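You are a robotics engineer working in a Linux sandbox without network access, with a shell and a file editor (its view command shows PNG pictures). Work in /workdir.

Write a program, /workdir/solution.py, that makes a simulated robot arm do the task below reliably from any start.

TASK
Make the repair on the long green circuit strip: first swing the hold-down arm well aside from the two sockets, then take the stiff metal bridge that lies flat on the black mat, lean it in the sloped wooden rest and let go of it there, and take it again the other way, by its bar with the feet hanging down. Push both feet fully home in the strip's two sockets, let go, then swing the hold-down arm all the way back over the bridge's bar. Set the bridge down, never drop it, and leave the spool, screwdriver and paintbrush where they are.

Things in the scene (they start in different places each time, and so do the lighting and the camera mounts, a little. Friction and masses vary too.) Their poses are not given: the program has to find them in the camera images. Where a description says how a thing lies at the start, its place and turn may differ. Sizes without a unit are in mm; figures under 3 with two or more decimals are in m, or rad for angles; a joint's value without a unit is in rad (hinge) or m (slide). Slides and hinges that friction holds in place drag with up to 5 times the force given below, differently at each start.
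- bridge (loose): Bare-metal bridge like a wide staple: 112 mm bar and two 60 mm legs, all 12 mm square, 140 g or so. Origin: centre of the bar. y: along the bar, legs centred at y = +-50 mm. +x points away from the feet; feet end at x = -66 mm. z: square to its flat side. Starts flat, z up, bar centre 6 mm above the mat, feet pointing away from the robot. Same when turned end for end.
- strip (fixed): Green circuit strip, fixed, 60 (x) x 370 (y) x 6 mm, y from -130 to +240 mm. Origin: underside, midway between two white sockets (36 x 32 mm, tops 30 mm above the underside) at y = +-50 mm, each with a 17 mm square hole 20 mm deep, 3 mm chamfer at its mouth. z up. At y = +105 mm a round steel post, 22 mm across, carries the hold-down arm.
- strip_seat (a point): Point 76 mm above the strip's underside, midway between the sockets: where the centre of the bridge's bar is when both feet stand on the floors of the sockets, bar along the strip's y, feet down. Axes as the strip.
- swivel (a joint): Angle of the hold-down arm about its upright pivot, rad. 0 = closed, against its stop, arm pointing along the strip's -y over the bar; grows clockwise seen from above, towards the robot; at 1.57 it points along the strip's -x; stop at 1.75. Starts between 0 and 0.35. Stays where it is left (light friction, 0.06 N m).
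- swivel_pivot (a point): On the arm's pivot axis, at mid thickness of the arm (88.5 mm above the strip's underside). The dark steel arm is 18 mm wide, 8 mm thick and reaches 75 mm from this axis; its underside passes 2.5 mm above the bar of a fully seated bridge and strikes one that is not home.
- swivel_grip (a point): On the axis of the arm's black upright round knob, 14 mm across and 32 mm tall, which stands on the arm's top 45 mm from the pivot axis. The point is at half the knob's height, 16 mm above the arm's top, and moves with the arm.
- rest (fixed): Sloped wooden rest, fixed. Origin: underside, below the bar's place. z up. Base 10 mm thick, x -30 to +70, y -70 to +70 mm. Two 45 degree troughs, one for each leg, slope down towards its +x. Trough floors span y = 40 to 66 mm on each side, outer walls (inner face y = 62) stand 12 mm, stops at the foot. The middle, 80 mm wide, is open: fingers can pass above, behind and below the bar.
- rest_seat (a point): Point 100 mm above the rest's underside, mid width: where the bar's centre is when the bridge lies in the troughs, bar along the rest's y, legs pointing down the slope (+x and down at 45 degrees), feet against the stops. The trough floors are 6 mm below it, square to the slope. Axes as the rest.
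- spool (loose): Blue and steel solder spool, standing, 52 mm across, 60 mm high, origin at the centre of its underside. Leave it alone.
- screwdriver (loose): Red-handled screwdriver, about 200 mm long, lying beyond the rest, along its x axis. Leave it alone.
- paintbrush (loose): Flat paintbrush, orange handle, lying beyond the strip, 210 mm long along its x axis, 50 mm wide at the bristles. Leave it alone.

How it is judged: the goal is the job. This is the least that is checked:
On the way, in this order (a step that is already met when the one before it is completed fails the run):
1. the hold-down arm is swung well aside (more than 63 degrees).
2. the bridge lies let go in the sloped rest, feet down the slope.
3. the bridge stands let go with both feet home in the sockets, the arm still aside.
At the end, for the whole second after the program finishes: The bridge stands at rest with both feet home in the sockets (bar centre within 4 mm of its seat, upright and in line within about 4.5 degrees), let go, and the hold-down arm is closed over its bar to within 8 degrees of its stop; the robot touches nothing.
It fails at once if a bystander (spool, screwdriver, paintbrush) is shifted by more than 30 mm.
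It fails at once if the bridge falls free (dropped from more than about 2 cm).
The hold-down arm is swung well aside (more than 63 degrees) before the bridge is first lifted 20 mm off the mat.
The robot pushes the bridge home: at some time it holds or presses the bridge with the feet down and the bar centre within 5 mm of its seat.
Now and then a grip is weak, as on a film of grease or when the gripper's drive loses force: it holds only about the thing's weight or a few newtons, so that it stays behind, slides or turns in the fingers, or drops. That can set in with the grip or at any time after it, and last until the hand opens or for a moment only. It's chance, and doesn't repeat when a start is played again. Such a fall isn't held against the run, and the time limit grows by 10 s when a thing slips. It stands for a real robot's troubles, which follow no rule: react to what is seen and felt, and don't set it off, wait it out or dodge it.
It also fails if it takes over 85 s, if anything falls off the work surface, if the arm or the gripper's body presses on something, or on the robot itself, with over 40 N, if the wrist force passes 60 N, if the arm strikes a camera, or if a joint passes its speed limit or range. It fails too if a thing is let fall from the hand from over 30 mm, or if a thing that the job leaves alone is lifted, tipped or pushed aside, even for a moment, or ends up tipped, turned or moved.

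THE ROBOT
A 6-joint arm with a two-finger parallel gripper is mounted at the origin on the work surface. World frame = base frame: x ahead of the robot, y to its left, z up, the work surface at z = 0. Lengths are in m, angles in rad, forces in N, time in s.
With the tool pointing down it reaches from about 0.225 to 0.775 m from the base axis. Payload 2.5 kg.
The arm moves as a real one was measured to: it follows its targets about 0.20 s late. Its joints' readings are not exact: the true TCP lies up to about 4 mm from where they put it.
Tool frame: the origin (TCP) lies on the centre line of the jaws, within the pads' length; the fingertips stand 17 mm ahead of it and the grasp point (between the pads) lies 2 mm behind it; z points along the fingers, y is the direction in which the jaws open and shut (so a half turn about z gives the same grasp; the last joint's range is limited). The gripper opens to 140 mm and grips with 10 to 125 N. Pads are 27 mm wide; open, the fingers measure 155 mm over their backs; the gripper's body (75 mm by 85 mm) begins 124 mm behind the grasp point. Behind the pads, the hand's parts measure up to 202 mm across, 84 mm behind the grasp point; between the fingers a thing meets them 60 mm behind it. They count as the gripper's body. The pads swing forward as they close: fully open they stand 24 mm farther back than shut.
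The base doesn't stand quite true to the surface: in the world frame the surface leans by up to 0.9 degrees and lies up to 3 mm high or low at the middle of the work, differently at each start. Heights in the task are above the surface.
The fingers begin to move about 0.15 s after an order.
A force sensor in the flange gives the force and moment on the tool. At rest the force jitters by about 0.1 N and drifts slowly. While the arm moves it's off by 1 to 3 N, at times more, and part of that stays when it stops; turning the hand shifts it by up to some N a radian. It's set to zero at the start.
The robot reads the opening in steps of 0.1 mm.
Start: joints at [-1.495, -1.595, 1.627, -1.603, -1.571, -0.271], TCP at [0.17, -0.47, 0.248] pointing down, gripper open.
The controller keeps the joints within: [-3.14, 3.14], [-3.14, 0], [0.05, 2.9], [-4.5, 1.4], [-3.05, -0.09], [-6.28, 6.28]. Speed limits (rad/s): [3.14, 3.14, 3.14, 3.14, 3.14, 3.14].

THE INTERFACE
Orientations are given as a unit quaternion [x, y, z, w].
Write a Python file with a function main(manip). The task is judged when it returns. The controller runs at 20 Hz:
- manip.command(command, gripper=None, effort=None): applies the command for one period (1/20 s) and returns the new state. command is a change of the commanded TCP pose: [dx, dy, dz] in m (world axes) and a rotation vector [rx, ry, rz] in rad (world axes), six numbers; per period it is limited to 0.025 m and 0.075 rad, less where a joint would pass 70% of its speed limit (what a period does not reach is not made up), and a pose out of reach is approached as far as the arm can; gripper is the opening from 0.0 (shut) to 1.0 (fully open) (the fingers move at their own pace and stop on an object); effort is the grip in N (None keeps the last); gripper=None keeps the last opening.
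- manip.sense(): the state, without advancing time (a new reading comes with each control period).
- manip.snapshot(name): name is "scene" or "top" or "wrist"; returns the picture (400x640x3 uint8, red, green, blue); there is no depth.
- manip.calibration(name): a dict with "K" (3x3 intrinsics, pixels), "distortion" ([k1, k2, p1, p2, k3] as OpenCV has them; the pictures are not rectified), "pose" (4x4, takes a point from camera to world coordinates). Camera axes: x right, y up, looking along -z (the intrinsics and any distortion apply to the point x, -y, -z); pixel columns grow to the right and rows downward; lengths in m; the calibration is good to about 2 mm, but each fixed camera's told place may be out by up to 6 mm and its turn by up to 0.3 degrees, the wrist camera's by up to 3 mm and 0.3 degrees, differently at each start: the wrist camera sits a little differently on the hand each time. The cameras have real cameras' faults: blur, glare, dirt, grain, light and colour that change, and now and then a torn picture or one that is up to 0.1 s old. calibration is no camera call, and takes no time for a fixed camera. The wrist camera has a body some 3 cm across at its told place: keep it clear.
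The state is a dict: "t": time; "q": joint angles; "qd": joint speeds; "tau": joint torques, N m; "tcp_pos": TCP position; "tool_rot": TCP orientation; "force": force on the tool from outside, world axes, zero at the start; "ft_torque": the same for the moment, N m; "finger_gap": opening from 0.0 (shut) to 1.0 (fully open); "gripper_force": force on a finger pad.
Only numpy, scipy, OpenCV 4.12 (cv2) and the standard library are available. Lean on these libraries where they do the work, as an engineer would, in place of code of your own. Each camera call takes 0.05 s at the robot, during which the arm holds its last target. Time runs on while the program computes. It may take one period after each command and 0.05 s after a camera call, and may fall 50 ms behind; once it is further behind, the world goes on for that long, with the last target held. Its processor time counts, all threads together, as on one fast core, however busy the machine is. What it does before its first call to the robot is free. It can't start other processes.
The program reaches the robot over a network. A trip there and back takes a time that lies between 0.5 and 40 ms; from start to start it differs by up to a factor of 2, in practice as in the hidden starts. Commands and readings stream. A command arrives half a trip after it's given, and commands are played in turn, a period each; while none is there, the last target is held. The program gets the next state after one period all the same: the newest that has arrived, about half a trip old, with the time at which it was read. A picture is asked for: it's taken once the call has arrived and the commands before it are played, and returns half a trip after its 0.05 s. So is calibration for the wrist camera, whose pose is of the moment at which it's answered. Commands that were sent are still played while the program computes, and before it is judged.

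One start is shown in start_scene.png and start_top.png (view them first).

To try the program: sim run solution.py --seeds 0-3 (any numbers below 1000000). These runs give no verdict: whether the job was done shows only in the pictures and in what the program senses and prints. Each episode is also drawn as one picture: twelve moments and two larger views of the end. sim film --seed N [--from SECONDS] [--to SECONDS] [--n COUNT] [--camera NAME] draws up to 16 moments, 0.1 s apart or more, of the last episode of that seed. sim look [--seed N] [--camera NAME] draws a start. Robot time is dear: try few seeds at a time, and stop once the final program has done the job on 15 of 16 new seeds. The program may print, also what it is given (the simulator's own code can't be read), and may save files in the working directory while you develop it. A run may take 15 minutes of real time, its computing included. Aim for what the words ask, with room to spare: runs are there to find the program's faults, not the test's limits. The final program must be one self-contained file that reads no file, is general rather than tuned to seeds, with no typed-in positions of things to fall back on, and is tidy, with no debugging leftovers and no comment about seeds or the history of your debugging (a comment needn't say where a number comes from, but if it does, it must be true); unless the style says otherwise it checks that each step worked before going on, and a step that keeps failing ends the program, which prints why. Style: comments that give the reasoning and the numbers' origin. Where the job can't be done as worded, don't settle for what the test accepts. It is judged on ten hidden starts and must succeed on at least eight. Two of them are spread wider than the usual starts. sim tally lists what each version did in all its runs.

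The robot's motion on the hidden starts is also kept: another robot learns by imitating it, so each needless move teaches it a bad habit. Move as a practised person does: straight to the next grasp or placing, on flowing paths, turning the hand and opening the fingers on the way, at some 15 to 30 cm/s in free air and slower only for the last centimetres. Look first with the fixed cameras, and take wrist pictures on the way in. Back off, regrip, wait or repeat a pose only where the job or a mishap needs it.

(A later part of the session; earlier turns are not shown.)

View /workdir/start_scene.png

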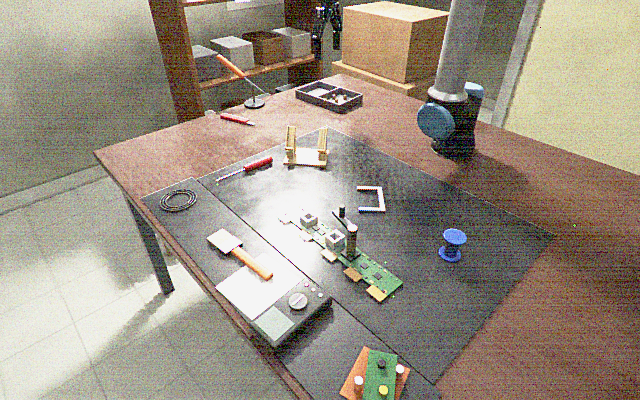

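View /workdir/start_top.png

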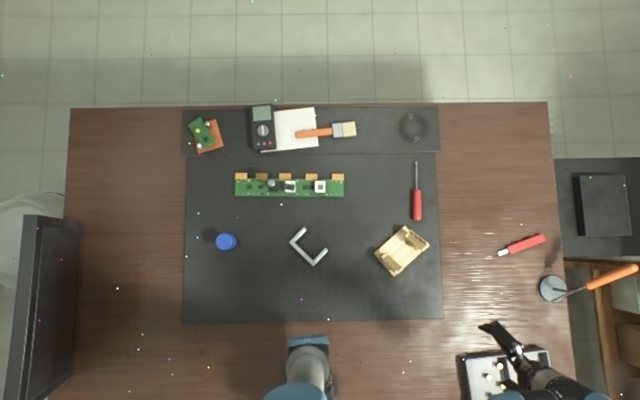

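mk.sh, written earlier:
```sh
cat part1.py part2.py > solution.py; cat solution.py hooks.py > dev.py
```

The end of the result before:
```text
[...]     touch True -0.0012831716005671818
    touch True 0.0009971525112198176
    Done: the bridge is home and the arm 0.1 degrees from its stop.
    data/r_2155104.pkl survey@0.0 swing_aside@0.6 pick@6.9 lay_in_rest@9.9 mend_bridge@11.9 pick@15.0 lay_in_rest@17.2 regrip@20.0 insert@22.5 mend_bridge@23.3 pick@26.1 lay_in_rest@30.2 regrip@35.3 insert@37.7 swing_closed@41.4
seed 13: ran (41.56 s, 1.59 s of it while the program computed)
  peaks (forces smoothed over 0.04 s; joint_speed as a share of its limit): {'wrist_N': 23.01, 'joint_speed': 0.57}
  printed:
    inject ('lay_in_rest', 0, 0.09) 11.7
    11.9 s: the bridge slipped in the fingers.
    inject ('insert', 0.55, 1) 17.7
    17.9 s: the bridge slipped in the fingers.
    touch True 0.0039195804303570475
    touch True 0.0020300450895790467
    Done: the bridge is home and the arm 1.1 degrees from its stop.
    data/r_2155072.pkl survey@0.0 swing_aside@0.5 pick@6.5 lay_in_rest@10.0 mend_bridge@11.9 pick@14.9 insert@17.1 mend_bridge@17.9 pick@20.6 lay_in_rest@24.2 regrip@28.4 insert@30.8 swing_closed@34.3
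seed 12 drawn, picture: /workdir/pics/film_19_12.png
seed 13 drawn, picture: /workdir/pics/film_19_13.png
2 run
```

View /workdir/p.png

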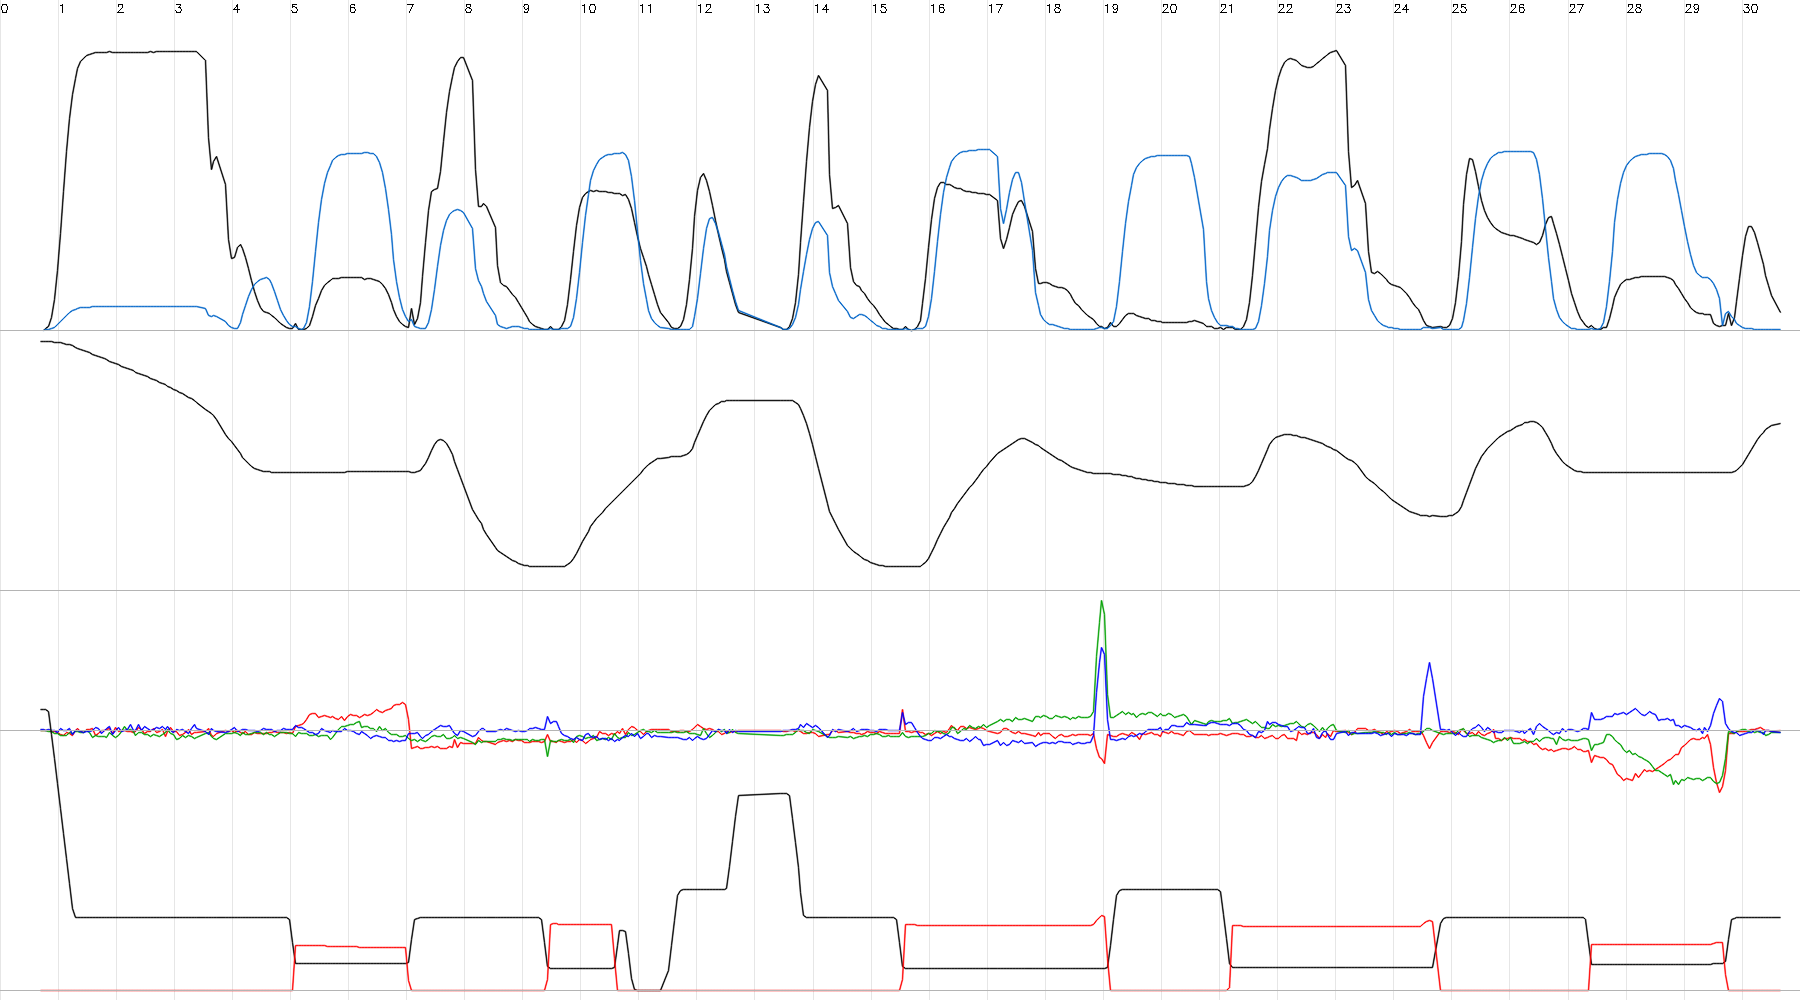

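```bash
cd /workdir; python3 an.py data/r_2154419.pkl f | awk '$1>13 && ($3!="best_fit" || $(NF-5)>0.42 || $(NF-4)>0.42)' | cut -c1-170 | head -60; python3 an.py data/r_2154419.pkl s 17.6 18.6;  python3 an.py data/r_2154419.pkl s 20.3 21;python3 an.py data/r_2154419.pkl s 25.2 26; sim film --seed 10 --from 17.5 --to 25.7 --n 16 --camera wrist
```

View /workdir/pics/film_17_10.png

```text
data/r_2154419.pkl [('survey', 0.0167), ('swing_aside', 0.475), ('pick', 6.1333), ('lay_in_rest', 8.9917), ('mend_bridge', 10.5917), ('pick', 13.0833), ('lay_in_rest', 15
13.03 BRIDGE best_fit   pos [ 401.9 -202.1   18.4] d [ 3.1 -0.9 -2.6 19.5 60.2 56.7] sd [ 0.1  0.2  1.4] su 0.71 v [-14.1 -14.5   2.6]
13.03 BRIDGE best_fit   pos [ 402.8 -201.3   16.8] d [   4.0   -0.1   -4.2 -125.9  121.4   50.2] sd [ 0.3  0.2  1.3] su 0.61 v [-14.1 -14.5   2.6]
13.03 BRIDGE best_fit   pos [ 401.8 -202.0   18.2] d [  3.0  -0.8  -2.8 641.7  54.9  38.0] sd [ 0.2  0.2  1.1] su 0.69 v [-14.1 -14.5   2.6]
13.03 BRIDGE best_fit   pos [ 401.8 -202.2   18.7] d [  3.1  -1.0  -2.3 311.9 376.1  48.6] sd [ 0.1  0.2  1.4] su 0.70 v [-14.1 -14.5   2.6]
13.03 BRIDGE best_fit   pos [ 402.9 -201.4   17.6] d [  4.1  -0.1  -3.4 161.2 415.6 104.1] sd [ 0.4  0.2  1.3] su 0.65 v [-14.1 -14.5   2.6]
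13.08 BRIDGE best_fit   pos [ 817.0  493.8   21.0] d [ 0.0  0.0  0.0  0.0  0.0  0.0] sd [  7.0   7.0  12.0] su 0.00 v [-14.1 -14.5   2.6]
13.08 BRIDGE best_fit   pos [ 817.0  493.8   21.0] d [ 0.0  0.0  0.0  0.0  0.0  0.0] sd [  7.0   7.0  12.0] su 0.00 v [-14.1 -14.5   2.6]
13.08 BRIDGE best_fit   pos [ 817.0  493.8   21.0] d [ 0.0  0.0  0.0  0.0  0.0  0.0] sd [  7.0   7.0  12.0] su 0.00 v [-14.1 -14.5   2.6]
13.08 BRIDGE best_fit   pos [ 817.0  493.8   21.0] d [ 0.0  0.0  0.0  0.0  0.0  0.0] sd [  7.0   7.0  12.0] su 0.00 v [-14.1 -14.5   2.6]
13.08 BRIDGE best_fit   pos [ 817.0  493.8   21.0] d [ 0.0  0.0  0.0  0.0  0.0  0.0] sd [  7.0   7.0  12.0] su 0.00 v [-14.1 -14.5   2.6]
13.08 BRIDGE best_fit   pos [ 817.0  493.8   21.0] d [ 0.0  0.0  0.0  0.0  0.0  0.0] sd [  7.0   7.0  12.0] su 0.00 v [-14.1 -14.5   2.6]
13.08 BRIDGE best_fit   pos [ 817.0  493.8   21.0] d [ 0.0  0.0  0.0  0.0  0.0  0.0] sd [  7.0   7.0  12.0] su 0.00 v [-14.1 -14.5   2.6]
13.08 BRIDGE best_fit   pos [ 817.0  493.8   21.0] d [ 0.0  0.0  0.0  0.0  0.0  0.0] sd [  7.0   7.0  12.0] su 0.00 v [-14.1 -14.5   2.6]
13.08 BRIDGE best_fit   pos [ 817.0  493.8   21.0] d [ 0.0  0.0  0.0  0.0  0.0  0.0] sd [  7.0   7.0  12.0] su 0.00 v [-14.1 -14.5   2.6]
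13.08 BRIDGE best_fit   pos [ 781.0  355.8   21.0] d [ 0.0  0.0  0.0  0.0  0.0  0.0] sd [  7.0   7.0  12.0] su 0.00 v [-14.1 -14.5   2.6]
13.08 BRIDGE best_fit   pos [ 781.0  355.8   21.0] d [ 0.0  0.0  0.0  0.0  0.0  0.0] sd [  7.0   7.0  12.0] su 0.00 v [-14.1 -14.5   2.6]
13.08 BRIDGE best_fit   pos [ 781.0  355.8   21.0] d [ 0.0  0.0  0.0  0.0  0.0  0.0] sd [  7.0   7.0  12.0] su 0.00 v [-14.1 -14.5   2.6]
13.08 BRIDGE best_fit   pos [ 781.0  355.8   21.0] d [ 0.0  0.0  0.0  0.0  0.0  0.0] sd [  7.0   7.0  12.0] su 0.00 v [-14.1 -14.5   2.6]
13.08 BRIDGE best_fit   pos [ 781.0  355.8   21.0] d [ 0.0  0.0  0.0  0.0  0.0  0.0] sd [  7.0   7.0  12.0] su 0.00 v [-14.1 -14.5   2.6]
13.08 BRIDGE best_fit   pos [ 781.0  355.8   21.0] d [ 0.0  0.0  0.0  0.0  0.0  0.0] sd [  7.0   7.0  12.0] su 0.00 v [-14.1 -14.5   2.6]
13.08 BRIDGE best_fit   pos [ 781.0  355.8   21.0] d [ 0.0  0.0  0.0  0.0  0.0  0.0] sd [  7.0   7.0  12.0] su 0.00 v [-14.1 -14.5   2.6]
13.08 BRIDGE best_fit   pos [ 781.0  355.8   21.0] d [ 0.0  0.0  0.0  0.0  0.0  0.0] sd [  7.0   7.0  12.0] su 0.00 v [-14.1 -14.5   2.6]
13.08 BRIDGE best_fit   pos [ 781.0  355.8   21.0] d [ 0.0  0.0  0.0  0.0  0.0  0.0] sd [  7.0   7.0  12.0] su 0.00 v [-14.1 -14.5   2.6]
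13.08 BRIDGE best_fit   pos [ 450.5   10.4    6.4] d [  0.8  -4.6  -5.1 102.1  25.4 -82.2] sd [ 1.3  4.7  8.0] su 0.06 v [-14.1 -14.5   2.6]
13.08 BRIDGE best_fit   pos [ 393.2 -258.1   94.8] d [ -12.4  -11.5   -6.0  475.8 -173.3  -35.9] sd [ 0.3  0.2  1.5] su 0.39 v [-14.1 -14.5   2.6]
13.08 BRIDGE best_fit   pos [681.0 -22.7  76.2] d [ 0.0  0.0  0.0  0.0  0.0  0.0] sd [  7.0   7.0  12.0] su 0.00 v [-14.1 -14.5   2.6]
13.96 BRIDGE update     pos [ 400.9 -201.6   21.3] d [-0.9  0.3  3.8 -1.3 -4.0 10.0] sd [ 0.2  0.2  1.1] su 0.64 v [  44.8  -59.8 -248.6]
14.29 BRIDGE update     pos [ 401.9 -202.1   19.1] d [ 0.5 -0.3  0.2  0.3  0.3 -1.3] sd [ 0.2  0.2  0.7] su 0.66 v [   2.3   -5.5 -122.8]
15.68 REST   update     pos [ 402.7 -249.6    4.9] d [-2.6 -2.9  4.0 12.5 11.0  1.4] sd [ 0.1  0.1  0.3] su 0.63 v [ 0.2 -0.3 64.8]
15.72 BRIDGE update     pos [-15.5  -0.2  15.5] d [ 0.6 -0.2  0.9 -0.3 23.1 -1.8] sd [ 0.2  0.1  0.6] su 0.54 v [ 0.0  0.0  0.0]
17.11 REST   update     pos [ 403.1 -249.3    6.4] d [ 0.3  0.3  2.4  2.4  3.5 -1.4] sd [ 0.3  0.3  0.9] su 0.65 v [  -4.9    1.5 -145.3]
17.16 BRIDGE update     pos [-17.5   0.1  13.7] d [-1.9  0.2 -1.8  1.0  6.6  0.1] sd [ 0.6  0.2  2.0] su 0.26 v [ 0.0  0.0  0.0]
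19.99 REST   update     pos [ 402.4 -249.1    4.1] d [-0.4  0.5 -1.4 -3.7 -4.6  0.9] sd [ 0.2  0.4  0.4] su 0.65 v [ -64.8 -117.3 -105.5]
20.04 BRIDGE update     pos [ 404.6 -247.5  106.1] d [  0.8   2.5   1.9 -54.6  23.6   5.8] sd [ 0.9  0.8  0.8] su 0.36 v [ -64.8 -117.3 -105.5]
21.82 BRIDGE best_fit   pos [ 397.2 -252.6  104.6] d [ -7.0  -4.6  -0.5   0.2   0.3 -66.1] sd [ 0.9  1.0  0.9] su 0.44 v [ -6.2 -14.6  15.9]
23.44 BRIDGE best_fit   pos [ 453.3 -201.1    9.3] d [ 1.3 -0.1  3.3 -1.0 -5.7 55.3] sd [ 0.1  0.2  1.0] su 0.65 v [  1.4  21.0   2.9]
23.44 BRIDGE best_fit   pos [444.3 -84.4   7.6] d [-3.7 -3.4  1.6 -1.0 -0.2 72.9] sd [ 0.5  0.8  2.3] su 0.24 v [  1.4  21.0   2.9]
23.44 BRIDGE best_fit   pos [ 431.1 -133.3    7.3] d [-3.9 -3.3  1.3 -2.7 -1.7 65.0] sd [ 0.4  0.7  2.2] su 0.42 v [  1.4  21.0   2.9]
23.49 BRIDGE best_fit   pos [ 401.4 -239.5  107.9] d [-2.9  8.6  2.8  9.1 -5.9 -2.9] sd [ 0.2  0.2  0.8] su 0.31 v [  1.4  21.0   2.9]
23.49 BRIDGE best_fit   pos [ 401.4 -239.4  107.8] d [-2.1 10.5  3.6  8.6 -6.2  0.3] sd [ 0.2  0.2  0.8] su 0.31 v [  1.4  21.0   2.9]
23.49 BRIDGE best_fit   pos [681.0 -22.7  76.2] d [ 0.0  0.0  0.0  0.0  0.0  0.0] sd [ 5.0  5.0  3.0] su 0.00 v [  1.4  21.0   2.9]
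23.49 BRIDGE best_fit   pos [ 452.5 -202.0   18.1] d [  0.5  -1.0  -2.9 490.8 144.3  49.4] sd [ 0.1  0.2  1.5] su 0.66 v [  1.4  21.0   2.9]
23.54 BRIDGE best_fit   pos [ 452.5 -201.9   17.6] d [   0.5   -0.9   -3.4  287.5 -235.6   65.1] sd [ 0.1  0.2  1.5] su 0.67 v [  1.4  21.0   2.9]
23.54 BRIDGE best_fit   pos [ 452.5 -202.0   17.7] d [   0.6   -1.0   -3.3   80.0 -616.9   77.2] sd [ 0.1  0.2  1.5] su 0.67 v [  1.4  21.0   2.9]
23.54 BRIDGE best_fit   pos [ 452.5 -201.9   17.5] d [  0.5  -0.9  -3.5 115.3 350.3  34.6] sd [ 0.1  0.2  1.5] su 0.66 v [  1.4  21.0   2.9]
23.60 BRIDGE best_fit   pos [ 452.5 -201.9   17.3] d [  0.5  -0.9  -3.7 -92.6 -30.0  50.0] sd [ 0.1  0.2  1.5] su 0.66 v [  1.4  21.0   2.9]
23.60 BRIDGE best_fit   pos [ 452.9 -202.5   19.3] d [   0.9   -1.5   -1.7 -311.7 -378.3   74.1] sd [ 0.1  0.3  1.7] su 0.69 v [  1.4  21.0   2.9]
23.60 BRIDGE best_fit   pos [ 453.0 -201.5   13.4] d [   1.1   -0.5   -7.6 -222.2  586.3   39.9] sd [ 0.3  0.6  3.6] su 0.80 v [  1.4  21.0   2.9]
23.60 BRIDGE best_fit   pos [ 451.6 -204.6   26.0] d [  -0.3   -3.6    5.0 -470.2  234.3   50.6] sd [ 1.0  2.3  8.1] su 0.74 v [  1.4  21.0   2.9]
23.66 BRIDGE best_fit   pos [ 453.0 -201.0   20.3] d [   1.0   -0.0   -0.7  -34.6 -300.6  -10.1] sd [ 1.2  2.7  7.5] su 0.59 v [  1.4  21.0   2.9]
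23.66 BRIDGE best_fit   pos [443.1 -87.9  33.4] d [  -4.9   -6.9   12.4 -229.6 -178.7   63.3] sd [ 0.5  1.9  6.0] su 0.28 v [  1.4  21.0   2.9]
23.66 BRIDGE best_fit   pos [443.7 -86.8  28.9] d [  -4.3   -5.8    7.9 -130.8   68.8   71.8] sd [ 0.7  1.2  3.2] su 0.25 v [  1.4  21.0   2.9]
23.66 BRIDGE best_fit   pos [444.4 -86.8  28.5] d [ -3.6  -5.8   7.5 -14.9 227.7  48.5] sd [ 0.6  1.4  3.8] su 0.29 v [  1.4  21.0   2.9]
23.72 BRIDGE best_fit   pos [442.3 -86.0  17.7] d [  -5.7   -5.0   -3.3 -120.7 -317.4   91.3] sd [ 0.9  0.9  3.3] su 0.27 v [  1.4  21.0   2.9]
23.72 BRIDGE best_fit   pos [443.6 -86.8  28.7] d [  -4.4   -5.8    7.7  251.4 -128.9   73.6] sd [ 0.6  1.1  2.9] su 0.30 v [  1.4  21.0   2.9]
23.72 BRIDGE best_fit   pos [446.8 -87.7  21.4] d [ -1.2  -6.7   0.4 205.1  83.1  38.6] sd [ 0.8  1.7  3.6] su 0.23 v [  1.4  21.0   2.9]
23.77 BRIDGE best_fit   pos [443.0 -87.8  32.5] d [  -5.1   -6.8   11.5  506.3 -565.5   -3.8] sd [ 0.5  1.8  5.8] su 0.33 v [  1.4  21.0   2.9]
23.77 BRIDGE best_fit   pos [443.6 -86.8  28.4] d [  -4.4   -5.8    7.4  634.8 -330.8   69.2] sd [ 0.6  1.0  2.9] su 0.30 v [  1.4  21.0   2.9]
23.77 BRIDGE best_fit   pos [444.8 -86.9  26.9] d [  -3.3   -5.9    5.9  703.3 -171.7  143.3] sd [ 0.6  1.4  3.5] su 0.29 v [  1.4  21.0   2.9]
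data/r_2154419.pkl [('survey', 0.0167), ('swing_aside', 0.475), ('pick', 6.1333), ('lay_in_rest', 8.9917), ('mend_bridge', 10.5917), ('pick', 13.0833), ('lay_in_rest', 15.2917), ('regrip', 18.3083), ('mend_bridge', 20.8917), ('pick', 24.0417)]
17.61 [ 424.5 -244.1  131.6] v  41 F [-0.4 -2.6  0.2] M [162.8 -71.4   3.8] gap 10.6/0 gf 20.3
17.66 [ 424.3 -244.7  129.6] v  41 F [-0.6 -2.4  0.7] M [165.4 -72.5   2.9] gap 10.6/0 gf 20.3
17.71 [ 424.0 -245.3  127.8] v  39 F [-0.4 -2.6  0.6] M [165.3 -73.0   5.1] gap 10.6/0 gf 20.3
17.76 [ 423.8 -245.9  126.1] v  36 F [-0.3 -2.7  0.7] M [164.2 -73.5   4.9] gap 10.6/0 gf 20.3
17.81 [ 423.6 -246.4  124.5] v  34 F [ 0.2 -2.4  0.7] M [165.5 -71.6   2.1] gap 10.6/0 gf 20.3
17.86 [ 423.4 -246.9  123.1] v  30 F [ 0.1 -2.0  0.4] M [165.4 -73.0   1.3] gap 10.6/0 gf 20.3
17.91 [ 423.2 -247.3  121.9] v  26 F [ 0.3 -3.0  0.4] M [165.8 -74.5   3.2] gap 10.6/0 gf 20.3
17.96 [ 423.0 -247.6  120.9] v  22 F [ 0.0 -2.7  0.9] M [166.6 -73.2   4.4] gap 10.6/0 gf 20.3
18.01 [ 422.9 -247.9  120.0] v  18 F [ 0.0 -2.5  0.8] M [163.3 -72.4   4.9] gap 10.6/0 gf 20.3
18.06 [ 422.8 -248.3  119.4] v  15 F [ 0.4 -2.3  2.0] M [136.9 -65.3   9.2] gap 10.6/0 gf 20.4
18.11 [ 422.8 -248.6  118.9] v  11 F [ 0.3 -2.3  3.4] M [106.0 -57.7  16.1] gap 10.6/0 gf 20.4
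18.16 [ 422.7 -248.9  118.5] v  10 F [ 0.9 -2.4  4.8] M [ 78.4 -50.2  23.0] gap 10.6/0 gf 20.5
18.21 [ 422.7 -249.2  118.2] v   9 F [ 1.7 -2.5  6.3] M [ 52.4 -42.6  29.1] gap 10.6/0 gf 20.5
18.26 [ 422.7 -249.4  117.9] v   8 F [ 1.5 -2.3  7.5] M [ 26.8 -35.5  35.4] gap 10.6/50 gf 20.6
18.31 [ 422.7 -249.7  117.6] v   7 F [ 1.7 -2.2  8.2] M [  9.7 -31.6  39.6] gap 10.6/50 gf 20.6
18.36 [ 422.7 -249.7  117.7] v   1 F [ 1.4 -2.3  7.3] M [ 40.3 -27.7  26.4] gap 10.6/50 gf 20.5
18.41 [ 422.7 -249.5  117.7] v   4 F [-0.0 -2.2  2.4] M [125.8 -52.8   4.0] gap 14.6/50 gf 0.0
18.46 [ 422.6 -249.3  117.7] v   4 F [-0.2 -2.3  2.0] M [133.2 -56.7   3.1] gap 26.7/50 gf 0.0
18.51 [ 422.6 -249.2  117.7] v   2 F [ 0.3 -2.5  1.8] M [140.0 -56.6   3.4] gap 39.2/50 gf 0.3
18.56 [ 422.4 -249.0  117.5] v   5 F [ 0.6 -1.6  0.8] M [169.1 -87.8  13.6] gap 49.2/50 gf 0.5
data/r_2154419.pkl [('survey', 0.0167), ('swing_aside', 0.475), ('pick', 6.1333), ('lay_in_rest', 8.9917), ('mend_bridge', 10.5917), ('pick', 13.0833), ('lay_in_rest', 15.2917), ('regrip', 18.3083), ('mend_bridge', 20.8917), ('pick', 24.0417)]
20.34 [ 405.1 -248.5  104.2] v   7 F [ 1.3 -0.3 -1.0] M [-125.3   48.6    5.0] gap 50.1/50 gf 0.0
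20.39 [ 405.1 -248.0  104.2] v   9 F [ 1.1 -0.4 -0.9] M [-126.6   48.9    4.8] gap 50.1/50 gf 0.0
20.44 [ 405.0 -247.5  104.1] v  10 F [ 0.7 -0.4 -0.7] M [-126.5   48.9    4.8] gap 50.1/0 gf 0.0
20.49 [ 405.0 -247.1  104.1] v   8 F [ 1.2 -0.4 -0.6] M [-125.5   49.5    6.5] gap 50.1/0 gf 0.0
20.54 [ 405.0 -246.9  104.1] v   6 F [ 1.0 -0.3 -0.7] M [-124.8   50.0    6.5] gap 50.1/0 gf 0.0
20.59 [ 405.0 -246.7  104.0] v   4 F [ 1.1 -0.5 -0.7] M [-124.0   50.1    5.4] gap 45.9/0 gf 0.0
20.64 [ 405.0 -246.6  104.0] v   2 F [ 1.1 -0.5 -0.9] M [-124.7   49.6    4.9] gap 34.0/0 gf 0.0
20.69 [ 404.9 -246.5  104.0] v   2 F [ 1.0 -0.5 -0.8] M [-126.2   49.8    5.5] gap 21.5/0 gf 0.0
20.74 [ 404.9 -246.5  104.0] v   1 F [ 1.0 -0.6 -0.6] M [-126.6   49.2    7.1] gap 8.9/0 gf 0.0
20.79 [ 404.9 -246.4  104.0] v   1 F [ 0.9 -0.7 -0.7] M [-123.9   49.6    5.4] gap 0.4/0 gf 0.0
20.84 [ 404.9 -246.4  104.0] v   0 F [ 0.8 -0.6 -0.8] M [-126.4   49.4    4.4] gap 0.0/0 gf 0.0
20.89 [ 404.9 -246.4  104.0] v   0 F [ 0.8 -0.6 -0.6] M [-126.3   47.8    6.3] gap 0.0/0 gf 0.0
20.94 [ 404.9 -246.4  104.0] v   0 F [ 0.9 -0.6 -0.7] M [-123.9   49.9    4.9] gap 0.0/50 gf 0.0
20.99 [ 404.9 -246.4  104.0] v   0 F [ 1.0 -0.5 -0.7] M [-125.2   48.3    6.3] gap 0.0/50 gf 0.0
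data/r_2154419.pkl [('survey', 0.0167), ('swing_aside', 0.475), ('pick', 6.1333), ('lay_in_rest', 8.9917), ('mend_bridge', 10.5917), ('pick', 13.0833), ('lay_in_rest', 15.2917), ('regrip', 18.3083), ('mend_bridge', 20.8917), ('pick', 24.0417)]
25.24 [ 420.9 -208.5  113.8] v 124 F [ 2.2 -3.3  0.2] M [ 10.0   1.2   9.3] gap 36.1/36 gf 0.0
25.38 [ 430.2 -205.6  101.0] v 121 F [ 3.0 -2.6 -1.3] M [16.1 -3.4  8.6] gap 36.1/36 gf 0.0
25.43 [ 432.7 -204.8   97.5] v  86 F [ 3.0 -3.0  0.6] M [ 14.5   3.7   7.3] gap 36.1/36 gf 0.0
25.48 [ 435.1 -204.2   94.1] v  84 F [ 2.3 -3.8  1.8] M [ 13.2   7.2   6.8] gap 36.1/36 gf 0.0
25.52 [ 437.7 -203.6   90.1] v  97 F [ 3.6 -3.9  1.6] M [ 11.8   7.4   7.5] gap 36.1/36 gf 0.0
25.57 [ 440.7 -203.0   85.5] v 110 F [ 3.3 -3.1  0.6] M [ 12.7   6.3   8.9] gap 36.1/36 gf 0.0
25.62 [ 443.5 -202.4   80.3] v 120 F [ 3.6 -3.4  0.5] M [ 12.1   3.7   8.1] gap 36.1/36 gf 0.0
25.68 [ 446.2 -202.0   74.8] v 123 F [ 3.1 -2.7  0.6] M [ 14.3   3.4   7.7] gap 36.1/36 gf 0.0
picture: /workdir/pics/part_0_10.png
```

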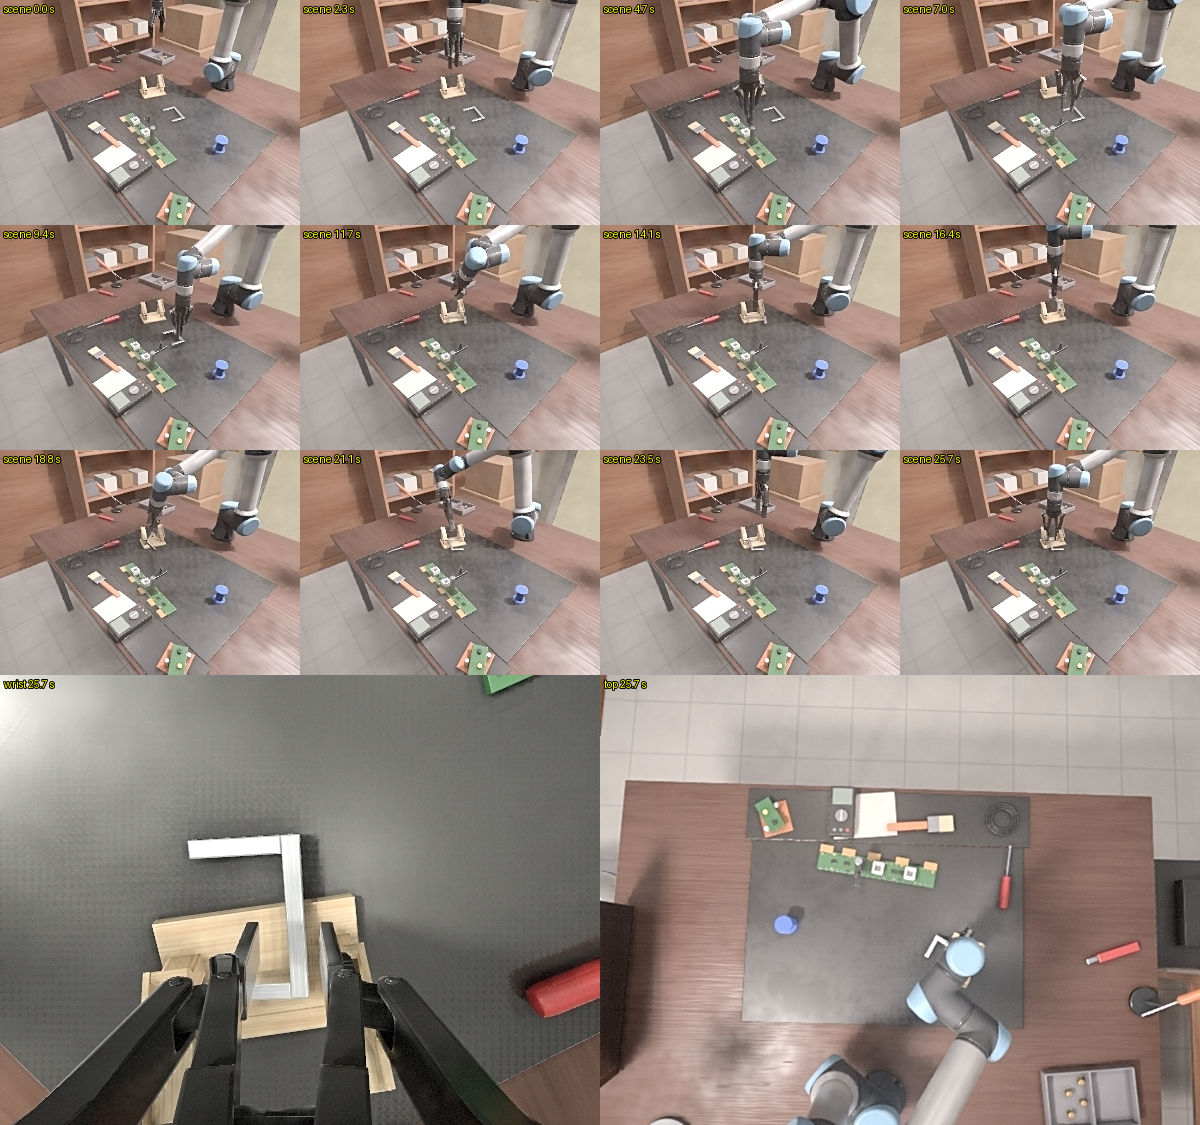

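```bash
cd /workdir && cat part3.py
```

```bash
cd /workdir && cat part1.py
```

```bash
cd /workdir && cat part2.py; cat hooks.py inj.py mk.sh
```

```text
# ---------------------------------------------------------------- the job

BAR, KNOB = 12 * MM, 14 * MM
OPENING = 36 * MM        # 11 mm to spare each side, and narrow enough to work beside the strip
WIDE_OPENING = 50 * MM   # for turning about the bar, whose diagonal is 17 mm
BAR_GRIP = 20.0          # N: ample for 140 g, yet in a jam the bar slides before 60 N is reached
KNOB_GRIP = 10.0         # N: the least there is; the pads push the knob and need no friction
ASIDE = 1.5              # rad: far past the 1.1 asked for and well short of the stop at 1.75
PICTURE_AGE = 0.06       # s before the reading that comes with it, measured on moving pictures
OFF_KNOB = 0.04 * UP     # straight stretch: the knob reaches 21 mm up between the pads
OUT_OF_REST = 0.04 * UP  # straight stretch: the walls end 17 mm above the legs' undersides
TRIES = 6

END_FOR_END = frame(rotvec=(np.pi, 0, 0))  # leaves the bridge looking the same
ACROSS_BAR = frame(rotvec=np.pi / 2 * UP) @ END_FOR_END
# The hand in the bridge's frame, jaws across the bar. Flat grasp: square to the flat side, the
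# fingertips 3.5 mm above the mat. Upright grasp: along the legs, the bar at the grasp point.
FLAT_GRASP = frame((fingertip(BAR) - 2.5 * MM) * UP) @ ACROSS_BAR
UPRIGHT_GRASP = frame((-2 * MM, 0, 0), (0, np.pi / 2, 0)) @ ACROSS_BAR

BRIDGE_OUTLINE = (BRIDGE, (0.3, 0.4, 0.3), BAR, 6 * MM, np.arange(0, 360, 15))
LYING = frame(BAR / 2 * UP)
# Just after gripping; the pads fix the bar's place and turn across them.
SQUARE_IN_PADS = spread_along(np.eye(4), (1, 0.2, 1), (0.3, 0.5, 0.2))


def hand_points(gap):
    """Points on the hand as far back as it can come near things on the mat."""
    points = Shape(finger_boxes(gap), 25 * MM).points
    return points[points[:, 2] > -0.15]


OPEN_HAND, SHUT_HAND = hand_points(OPENING), hand_points(BAR)


def same_way_round(pose, seat):
    """The bridge's pose, turned end for end if that brings it nearer the seat's."""
    return pose if pose[:3, 1] @ seat[:3, 1] > 0 else pose @ END_FOR_END


def lies_at(pose, seat, distance, degrees):
    error = difference(same_way_round(pose, seat), seat)
    return np.linalg.norm(error[:3]) < distance and np.linalg.norm(error[3:]) < np.radians(degrees)


class Job:
    def __init__(self, manip):
        self.manip, self.arm = manip, Arm(manip)
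        self.lens = manip.calibration("wrist")
        self.mount = np.linalg.inv(self.arm.pose()) @ self.lens["pose"]
        self.strip = self.rest = self.bridge = self.spool = self.first_place = None
        self.held = None     # the bridge's estimate in the hand's frame while it is gripped
        self.leaned = False  # whether the bridge has been seen lying in the rest
        self.angle = 0.175   # of the hold-down arm: the middle of its starting range until seen
        self.leave = np.zeros(3)  # the straight way out of where the hand is

    # ---- seeing

    def fixed_views(self):
        calibrations = {name: self.manip.calibration(name) for name in ("top", "scene")}
        return [View(self.manip.snapshot(name), c, c["pose"]) for name, c in calibrations.items()]

    def look(self):
        """A wrist view, placed where the hand was when the picture was taken."""
        picture = self.manip.snapshot("wrist")
        self.arm.states.append(self.manip.sense())
        time = self.arm.state["t"] - PICTURE_AGE
        before, hand, after = (self.arm.pose(time + dt) for dt in (-0.05, 0, 0.05))
        return View(picture, self.lens, hand @ self.mount, hand @ finger_boxes(self.arm.gap),
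                    difference(after @ self.mount, before @ self.mount) / 0.1)

    def look_for(self, see):
        """Take pictures until see() is content; one may be torn or dazzled, three in a row hardly."""
        for _ in range(3):
            if see(self.look()):
                return True
            self.arm.step()
        return False

    def calibrate_mount(self):
        """The open pads show where the wrist camera really sits, which is told only to 3 mm."""
        fits = []
        while len(fits) < 3 and not any(support > 0.4 for _, _, support in fits):
            view = View(self.manip.snapshot("wrist"), self.lens, self.mount)
            fits.append(fit_edges(view, OPEN_PADS, np.eye(4), spread(1.7, 1.7, 0.15, 0.15)))
        self.mount = np.linalg.inv(max(fits, key=lambda fit: fit[2])[0]) @ self.mount

    def survey(self):
        for _ in range(3):
            views = self.fixed_views()
            # The strip's -x side faces the robot. The rest's base looks the same turned half
            # about its middle, so the troughs have to tell which way it faces.
            self.strip = self.strip or find(views, STRIP, (-0.8, 1, -0.2), 6 * MM, 9 * MM,
                                            np.arange(-50, 51, 5))
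            self.rest = self.rest or find(views, REST, (0.7, 0.7, -1), 10 * MM, 9 * MM,
                                          np.arange(0, 180, 12),
                                          [np.eye(4), frame((40 * MM, 0, 0), np.pi * UP)])
            self.bridge = self.bridge or find(views, *BRIDGE_OUTLINE, [LYING])
            if self.strip and self.rest and self.bridge:
                break
        else:
            raise Failure("the fixed cameras do not show the strip, the rest and the bridge")
        (_, self.spool), = outline_matches(views[0], SPOOL, (-0.7, -0.3, 1), 60 * MM, 9 * MM, [0], 1)
        self.calibrate_mount()

    def swivel(self, angle):
        return self.strip.pose @ frame((0, 105 * MM, 88.5 * MM), -angle * UP)

    def fixtures(self):
        """Boxes of everything near the hand's paths but the bridge."""
        return np.array([*self.strip.boxes(), *self.rest.boxes(), *self.spool @ SPOOL.boxes,
                         *self.swivel(self.angle) @ SWIVEL.boxes])

    def see_fixture(self, fixture, view):
        """Refine the strip's or the rest's pose, around whatever hides a part of it."""
        bridge = view.pose @ np.linalg.inv(self.mount) @ self.held.pose if self.held else self.bridge.pose
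        seen = fixture.update(view, [*bridge @ BRIDGE.boxes, *self.swivel(self.angle) @ SWIVEL.boxes])
        self.arm.step()  # a fit takes much of a period, and the hand is to keep moving
        return seen

    def see_swivel(self, view, guesses):
        pose, support = best_fit(view, SWIVEL, map(self.swivel, guesses), spread(0.5, 0.5, 0.1, 7))
        if support > SEEN:
            self.angle = 0.8 - difference(pose, self.swivel(0.8))[5]
        return support > SEEN

    def from_hand(self, view):
        """The same wrist view in the hand's frame, where the held bridge stands still."""
        view = copy.copy(view)
        view.pose, view.velocity, view.blockers = self.mount, np.zeros(6), finger_boxes(self.arm.gap)
        return view

    def see_held(self, view):
        """Follow the bridge in the hand: it may have slid or swung between the pads."""
        self.held.covariance = self.held.covariance + spread_along(np.eye(4), (1.5, 0, 3), (0, 1.2, 0))
        return self.held.update(self.from_hand(view))

    # ---- moving

    def route(self, goal, run_in):
        """The lowest of a few arcs to the goal that keeps hand and load 12 mm from everything.

        It leaves straight along self.leave and arrives straight against `run_in`. Near its two
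        ends the hand is meant to be close to things, so only the middle is checked.
        """
        start, obstacles, points = self.arm.goal, self.fixtures(), OPEN_HAND
        if self.held:
            points = np.vstack([SHUT_HAND, apply(self.held.pose, BRIDGE.points[::9])])
        else:
            obstacles = np.vstack([obstacles, self.bridge.boxes()])
        away = -0.06 * self.strip.pose[:3, 0]  # out from under the hold-down arm
        best, best_margin = None, -1
        for rise, drop, lean in ((0, 0, 0), (0.03, 0.015, 0), (0.06, 0.03, 0), (0.10, 0.05, 0),
                                 (0.06, 0.03, 1), (0.15, 0.09, 0), (0.15, 0.09, 1)):
            path = curve(start, shifted(start, 0.4 * self.leave),
                         shifted(start, 1.6 * self.leave + rise * UP + lean * away),
                         shifted(goal, 1.6 * run_in + drop * UP), shifted(goal, 0.4 * run_in), goal)
            gone = distances(path)
            skip = min(0.045, gone[-1] / 2)
            count = 2 + int((gone[-1] - 2 * skip) / 0.015)
            stations = path[np.searchsorted(gone, np.linspace(skip, gone[-1] - skip, count))]
            turns = orientation(stations).as_matrix().transpose(0, 2, 1)
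            swept = (points @ turns + stations[:, None, :3]).reshape(-1, 3)
            swept = swept[swept[:, 2] < 0.15]  # nothing on the mat is taller
            # The mat counts as 15 mm high, for the flat things that lie on it.
            margin = min(clearance(obstacles, swept).min(initial=1), swept[:, 2].min(initial=1) - 0.015)
            if margin > best_margin:
                best, best_margin = path, margin
            if margin > 12 * MM:
                break
        return best

    def approach(self, aim, run_in, see, looks, overtravel=0.0, **speeds):
        """Head for aim(), correcting it by wrist pictures taken at the given distances from it.

        The path may creep on past the aim. Returns the aim as it stands after the last picture,
        while the hand is still on its way.
        """
        goal = aim()
        self.arm.follow(timed(self.route(goal, run_in), **speeds))
        beyond = np.arange(CREEP * PERIOD, overtravel, CREEP * PERIOD)[:, None]
        self.arm.follow(goal - beyond * np.r_[run_in / np.linalg.norm(run_in), 0, 0, 0])
        self.leave = 0.02 * UP
        seen = False
        for distance in looks:
            self.arm.near(distance, goal)
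            if distance == looks[-1] and not seen:
                seen = self.look_for(see)
            else:
                seen |= see(self.look())
            self.arm.correct(aim() - goal)
            goal = aim()
        if not seen:
            self.arm.halt()
            raise Mishap("the wrist camera does not show what the hand is heading for")
        self.leave = run_in
        return goal

    def watch_force(self):
        if np.linalg.norm(self.arm.state["force"]) > 35:  # the limit is 60 N
            self.arm.halt()
            raise Mishap("something is in the way")

    def back_off(self):
        way = np.linspace(self.arm.goal, shifted(self.arm.goal, self.leave), 20)
        self.arm.follow(timed(way))
        self.leave = np.zeros(3)
        self.arm.near(4 * MM)

    def overlook(self, position):
        """Bring the wrist camera, upright, some 0.4 m above a place that is ahead of the fingers."""
        yaw = self.arm.goal[3]
        goal = np.r_[position[:2] - 0.05 * np.array([np.cos(yaw), np.sin(yaw)]), 0.19, yaw, 0, 0]
        start = self.arm.goal
        self.arm.follow(timed(curve(start, shifted(start, self.leave),
                                    np.r_[start[:2], 0.19, start[3:]], goal)))
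        self.leave = np.zeros(3)
        self.arm.near(0.03)
        self.arm.opening = 0.7 * FULL_GAP  # out of the picture's middle
        self.arm.near(2 * MM)

    # ---- the hold-down arm

    def knob_grasp(self, angle):
        """The pads square to the knob's way, their tips 11 mm above the arm and so above the post."""
        position = apply(self.swivel(angle), (0, -45 * MM, 15 * MM + fingertip(KNOB)))
        yaw = np.arctan2(self.strip.pose[1, 0], self.strip.pose[0, 0]) - np.pi / 2 - angle
        return np.r_[position, yaw, 0, 0]

    def take_knob(self):
        self.arm.near(3 * MM)
        self.arm.grip(KNOB_GRIP)
        if not self.arm.holds(KNOB):
            raise Mishap("the fingers did not close on the knob")
        self.arm.watch = self.watch_force

    def swing(self, angle, **speeds):
        arc = np.array([self.knob_grasp(a) for a in np.linspace(self.angle, angle, 25)])
        self.arm.follow(timed(arc, **speeds))
        self.angle = angle

    def swing_aside(self):
        def see(view):
            seen = self.see_fixture(self.strip, view)
            if seen:
                self.see_swivel(view, [self.angle])
            return seen

        self.arm.opening = OPENING
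        self.approach(lambda: self.knob_grasp(self.angle), OFF_KNOB, see, (0.12, 0.055))
        self.take_knob()
        self.swing(ASIDE)
        self.arm.near(5 * MM)
        if not self.arm.holds(KNOB):  # with the knob still between the pads, the arm is aside
            raise Mishap("the knob slipped out of the fingers")
        self.arm.release(OPENING)

    def swing_closed(self):
        self.arm.opening = OPENING
        self.arm.follow(timed(self.route(self.knob_grasp(self.angle), OFF_KNOB)))
        self.leave = OFF_KNOB
        self.take_knob()
        # The fingers and the stop give by about 3 mm in all before the force shows.
        self.swing(-0.02, last=1.5 * CREEP)
        self.swing(-0.13, first=CREEP, last=CREEP)
        self.arm.near(6 * MM, self.knob_grasp(0))
        self.arm.feel(self.strip.pose[:3, 0])
        self.arm.release(OPENING)
        self.leave, self.angle = 0.05 * UP, 0.0
        self.back_off()
        if not self.look_for(lambda view: self.see_fixture(self.strip, view) and self.see_swivel(view, [0])):
            raise Mishap("the hold-down arm does not show over the bar")
        if self.angle > np.radians(5):
            raise Mishap("the hold-down arm stopped short")

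    def find_swivel(self):
        self.arm.release(OPENING)
        self.overlook(self.swivel(0)[:3, 3])
        self.strip.covariance = self.strip.covariance + spread(3, 1, 0.2, 0.5)
        self.look_for(lambda view: self.see_fixture(self.strip, view)
                      and self.see_swivel(view, np.arange(0, 1.8, 0.2)))

    # ---- the bridge

    def take_bridge(self):
        """Close on the bar; the pads then centre it and square it to themselves."""
        self.arm.grip(BAR_GRIP)
        if not self.arm.holds(BAR):
            raise Mishap("the fingers did not close on the bar")
        if self.arm.state["gripper_force"] < 0.3 * BAR_GRIP:
            raise Mishap("the grip feels too weak to lift the bridge")
        pose = np.linalg.inv(self.arm.pose()) @ self.bridge.pose
        square = np.round(pose[:3, :3])
        pitch = Rotation.from_matrix(pose[:3, :3] @ square.T).as_rotvec()[1]
        pose[:3, :3], pose[1, 3] = frame(rotvec=(0, pitch, 0))[:3, :3] @ square, 0
        self.held = Estimate(BRIDGE, pose, SQUARE_IN_PADS)
        self.arm.watch = self.watch_grip

    def watch_grip(self):
        if not self.arm.holds(BAR):
            self.arm.brake()
            raise Mishap("the bridge slipped in the fingers")
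        self.watch_force()

    def let_go(self, opening):
        self.bridge = Estimate(BRIDGE, self.arm.pose() @ self.held.pose, spread(2, 2, 1, 1))
        self.held = None
        self.arm.release(opening)

    def upright_grasp(self):
        """The upright grasp, leaned towards the robot if the elbow would be nearly straight.

        A lean about the jaws' axis leaves the pads flat on the bar.
        """
        for lean in (0, 0.15, 0.3):
            grasp = UPRIGHT_GRASP @ frame(rotvec=(0, lean, 0))
            if joint_angles(coordinates(self.bridge.pose @ grasp)[None])[0, 2] > 0.55:
                break
        return grasp

    def pick(self):
        """Take the bridge wherever it is, by the grasp that comes most nearly from above."""
        pose, obstacles = self.bridge.pose, self.fixtures()
        in_rest = lies_at(pose, self.rest.pose @ REST_SEAT, 0.01, 10)
        self.leaned |= in_rest
        upright = in_rest or pose[2, 0] > abs(pose[2, 2])
        if upright:
            seat = self.rest.pose @ REST_SEAT if in_rest else self.strip.pose @ STRIP_SEAT
            self.bridge.pose = same_way_round(pose, seat)
            grasp = self.upright_grasp()
        else:
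            grasp = FLAT_GRASP
            self.bridge.pose = pose if pose[2, 2] > 0 else pose @ END_FOR_END
        out = -(self.bridge.pose @ grasp)[:3, 2]
        if out[2] < 0.6:
            raise Mishap("the bridge lies too steeply for the hand to get at its bar")

        def room(option):
            points = apply(self.bridge.pose @ option, OPEN_HAND)
            column = np.vstack([points + height * out for height in (0, 0.015, 0.03)])
            return min(clearance(obstacles, column).min(), 8 * MM)

        def aim():
            # On a bridge that lies askew the lower pad must not come down on the mat.
            hand = self.bridge.pose @ grasp
            lowest = apply(hand, OPEN_HAND)[:, 2].min() - apply(self.bridge.pose, BRIDGE.points)[:, 2].min()
            return shifted(coordinates(hand), max(0, 2.5 * MM - lowest) * out)

        # The middle of the bar unless something stands in the way; 16 mm off it the fingers
        # still pass between the troughs with 10 mm to spare.
        grasp = max((frame((0, y * MM, 0)) @ grasp for y in (0, 8, -8, 16, -16)), key=room)
        self.arm.opening = OPENING
        self.approach(aim, 0.03 * out, lambda view: self.bridge.update(view, obstacles),
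                      (0.11, 0.04), last=0.015)
        self.leave = OUT_OF_REST if upright else 0.025 * UP
        if self.arm.feel(-out):
            self.arm.follow([shifted(self.arm.goal, 2 * MM * out)])  # off whatever it touched
            self.arm.near(1 * MM)
        if self.first_place is None:
            self.first_place = self.bridge.pose
        self.take_bridge()

    def carry(self, fixture, seat, out, looks):
        """Bring the bridge to a seat on a fixture and lower it until it touches.

        `out` is the straight way out of the seat. Returns how far short of the seat it stopped.
        """
        def aim():
            return coordinates(fixture.pose @ seat @ np.linalg.inv(self.held.pose))

        def see(view):
            seen = self.see_fixture(fixture, view)
            held.append(self.see_held(view))
            return seen and any(held)

        held = []
        goal = self.approach(aim, 0.04 * out, see, looks, overtravel=7 * MM, last=CREEP, slow=0.022)
        self.arm.near(0.03, goal)
        touched = self.arm.feel(-out)
        print("touch", touched, (self.arm.state["tcp_pos"] - goal[:3]) @ out)
        return (self.arm.state["tcp_pos"] - goal[:3]) @ out

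    def lay_in_rest(self):
        # The bridge comes down a little along the slope and lands 2.5 mm short of the stops, so
        # that its feet clear their tops. Once let go it slides the rest of the way.
        seat = REST_SEAT @ frame((2.5 * MM, 0, 0))
        out = (self.rest.pose @ seat)[:3, :3] @ (np.sin(0.35), 0, np.cos(0.35))
        short = self.carry(self.rest, seat, out, (0.12, 0.055))
        if short > 8 * MM:  # on the 10 mm stops or the 12 mm walls
            raise Mishap("the bridge met something before it lay in the troughs")
        self.let_go(WIDE_OPENING)

    def regrip(self):
        """Swing the open hand a quarter turn about the bar, through the rest's open middle."""
        along = apply(np.linalg.inv(self.rest.pose @ REST_SEAT), self.bridge.pose[:3, 3])[1]
        lying = REST_SEAT @ frame((0, along, 0))

        def aim():
            # Half a millimetre high, so that the pads lift the bar rather than press it down.
            return coordinates(self.bridge.pose @ frame(0.5 * MM * UP) @ grasp)

        def see(view):
            self.see_fixture(self.rest, view)
            pose = self.rest.pose @ lying
            self.bridge = Estimate(BRIDGE, pose, spread_along(pose, (1, 2, 0.5), (0.2, 0.2, 0.5)))
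            return self.bridge.update(view, self.rest.boxes())

        self.bridge.pose = self.rest.pose @ lying
        grasp = self.upright_grasp()
        goal = aim()
        self.arm.follow(timed(np.linspace(self.arm.goal, goal, 40)))
        self.leave = -0.03 * hand_pose(goal)[:3, 2]
        self.arm.near(0.017)
        # The joint readings' error turns with the hand, so the rest seems to have moved a little.
        self.rest.covariance = self.rest.covariance + spread(2, 2, 0.3, 0.3)
        if not self.look_for(see):
            raise Mishap("the bridge does not lie in the rest")
        self.arm.correct(aim() - goal)
        self.arm.near(2 * MM)
        self.take_bridge()
        self.leaned, self.leave = True, OUT_OF_REST

    def see_home(self, view):
        """Whether the bridge stands in the sockets.

        Stuck at their mouths it would be 17 mm too high, and leaning it would be off sideways.
        Lengthwise the holes leave it no room to be wrong.
        """
        seat = self.strip.pose @ STRIP_SEAT
        pose, covariance, support = fit_edges(view, BRIDGE, seat, spread_along(seat, (5, 2, 2), (1, 2, 1.5)),
                                              self.fixtures())
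        height, _, sideways = np.abs(apply(np.linalg.inv(seat), pose[:3, 3]))
        return support > SEEN and height < 5 * MM + 2 * np.sqrt(covariance[2, 2]) and sideways < 4 * MM

    def insert(self):
        self.strip.covariance = self.strip.covariance + spread(0.7, 0.7, 0.1, 0.1)
        short = self.carry(self.strip, STRIP_SEAT, UP, (0.13, 0.06))
        if short > 11 * MM:  # the chamfers begin 17 mm above the floors
            raise Mishap("the feet met something before they were home")
        self.let_go(OPENING)
        self.arm.step()
        if not self.look_for(self.see_home):
            raise Mishap("the bridge does not stand home in the sockets")

    def feet_down(self):
        """Whether the bridge is held with its legs along the fingers."""
        return self.held.pose[2, 0] < -0.7

    def seat_bridge(self):
        if not self.held:
            self.pick()
        if not (self.leaned and self.feet_down()):
            self.lay_in_rest()
            self.regrip()
        self.insert()

    # ---- after a mishap with the bridge

    def find_in_hand(self, view):
        """Find the bridge between the pads again; its square bar may have rolled a quarter turn."""
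        rolls = [self.held.pose @ frame(rotvec=(0, roll, 0)) for roll in (0, np.pi / 2, -np.pi / 2)]
        pose, support = best_fit(self.from_hand(view), BRIDGE, rolls,
                                 spread_along(np.eye(4), (6, 0.3, 8), (1, 8, 0.3)))
        if support > SURE:
            self.held = Estimate(BRIDGE, pose, SQUARE_IN_PADS)
        return support > SURE

    def set_down(self):
        """Lower a bridge that hangs badly onto the free place where it first lay, and let go."""
        start, goal = self.arm.goal, coordinates(self.first_place @ FLAT_GRASP)
        high = 0.21  # hanging feet then clear the knob, the tallest thing on the mat
        way = curve(start, np.r_[start[:2], high, start[3:]], np.r_[start[:2], high, start[3:]],
                    np.r_[goal[:2], high, goal[3:]], shifted(goal, 0.12 * UP), shifted(goal, 2 * MM * UP))
        self.arm.follow(timed(way, last=CREEP, slow=0.08))
        self.arm.near(0.09)
        self.arm.feel(-UP)
        self.leave = 0.03 * UP

    def see_fallen(self, view):
        """Search a wrist view for the bridge: on the mat, in either seat, or propped on something."""
        obstacles = self.fixtures()
        on_mat = [match @ LYING for _, match in outline_matches(view, *BRIDGE_OUTLINE, 3)]
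        level = [*on_mat, self.bridge.pose, self.rest.pose @ REST_SEAT, self.strip.pose @ STRIP_SEAT]
        pose, support = best_fit(view, BRIDGE, level, spread(5, 3, 0.6, 5), obstacles)
        found = Estimate(BRIDGE, pose, spread(2, 2, 0.6, 1))
        tilts = [frame(0.015 * UP, np.radians(turn)) for turn in itertools.product((-25, 0, 25), (-25, 0, 25), [0])]
        askew = [*(guess @ tilt for guess in on_mat for tilt in tilts), *level[3:]]
        pose, askew_support = best_fit(view, BRIDGE, askew, spread(7, 12, 10, 6), obstacles)
        if askew_support > support + 0.08:  # with more freedom a fit is always a little better
            found, support = Estimate(BRIDGE, pose, spread(2, 3, 2, 1)), askew_support
        if support > SURE:
            self.bridge = found
        return support > SURE

    def find_bridge(self):
        """Find the bridge after it was lost: where it last was, or else wherever it fell."""
        place = self.arm.state["tcp_pos"]
        self.arm.release(WIDE_OPENING)
        if np.linalg.norm(self.arm.goal[:3] - self.bridge.pose[:3, 3]) > 0.04:
            self.leave = np.zeros(3)
        self.back_off()
        pose, support = best_fit(self.look(), BRIDGE, [self.bridge.pose], spread(4, 1, 0.4, 4), self.fixtures())
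        if support > 0.6:
            self.bridge = Estimate(BRIDGE, pose, spread(2, 1, 0.4, 1))
            return
        self.overlook(place)
        if self.see_fallen(self.look()):
            return
        # It has bounced out of the picture or lies behind the fingers.
        self.bridge = find(self.fixed_views(), *BRIDGE_OUTLINE, [LYING]) or self.bridge
        self.overlook(self.bridge.pose[:3, 3])
        if not self.look_for(self.see_fallen):
            raise Mishap("no camera shows where the bridge fell")

    def mend_bridge(self):
        self.arm.watch = None
        if self.held and self.arm.gap > BAR / 2:
            self.back_off()
            for fixture in (self.strip, self.rest):
                fixture.covariance = fixture.covariance + spread(2, 2, 0.2, 0.3)
            firm = self.arm.holds(BAR) and self.arm.state["gripper_force"] > 0.6 * BAR_GRIP
            if firm and self.look_for(self.find_in_hand):
                self.arm.watch = self.watch_grip
                return
            if self.arm.gap > BAR / 2:
                self.set_down()
                self.let_go(WIDE_OPENING)
        self.held = None
        self.find_bridge()

    # ---- the whole

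    def attempt(self, step, mend):
        for count in range(TRIES):
            try:
                if count:
                    mend()
                return step()
            except Mishap as mishap:
                print(f"{self.arm.state['t']:.1f} s: {mishap}.")
        raise Failure(f"{step.__name__.replace('_', ' ')} went wrong {TRIES} times")

    def run(self):
        self.survey()
        self.attempt(self.swing_aside, self.find_swivel)
        self.attempt(self.seat_bridge, self.mend_bridge)
        self.attempt(self.swing_closed, self.find_swivel)
        if not self.look_for(self.see_home):
            raise Failure("the bridge does not show home under the closed arm")
        print(f"Done: the bridge is home and the arm {abs(np.degrees(self.angle)):.1f} degrees from its stop.")


def main(manip):
    try:
        Job(manip).run()
    except Failure as failure:
        print(f"Stopped: {failure}.")
```

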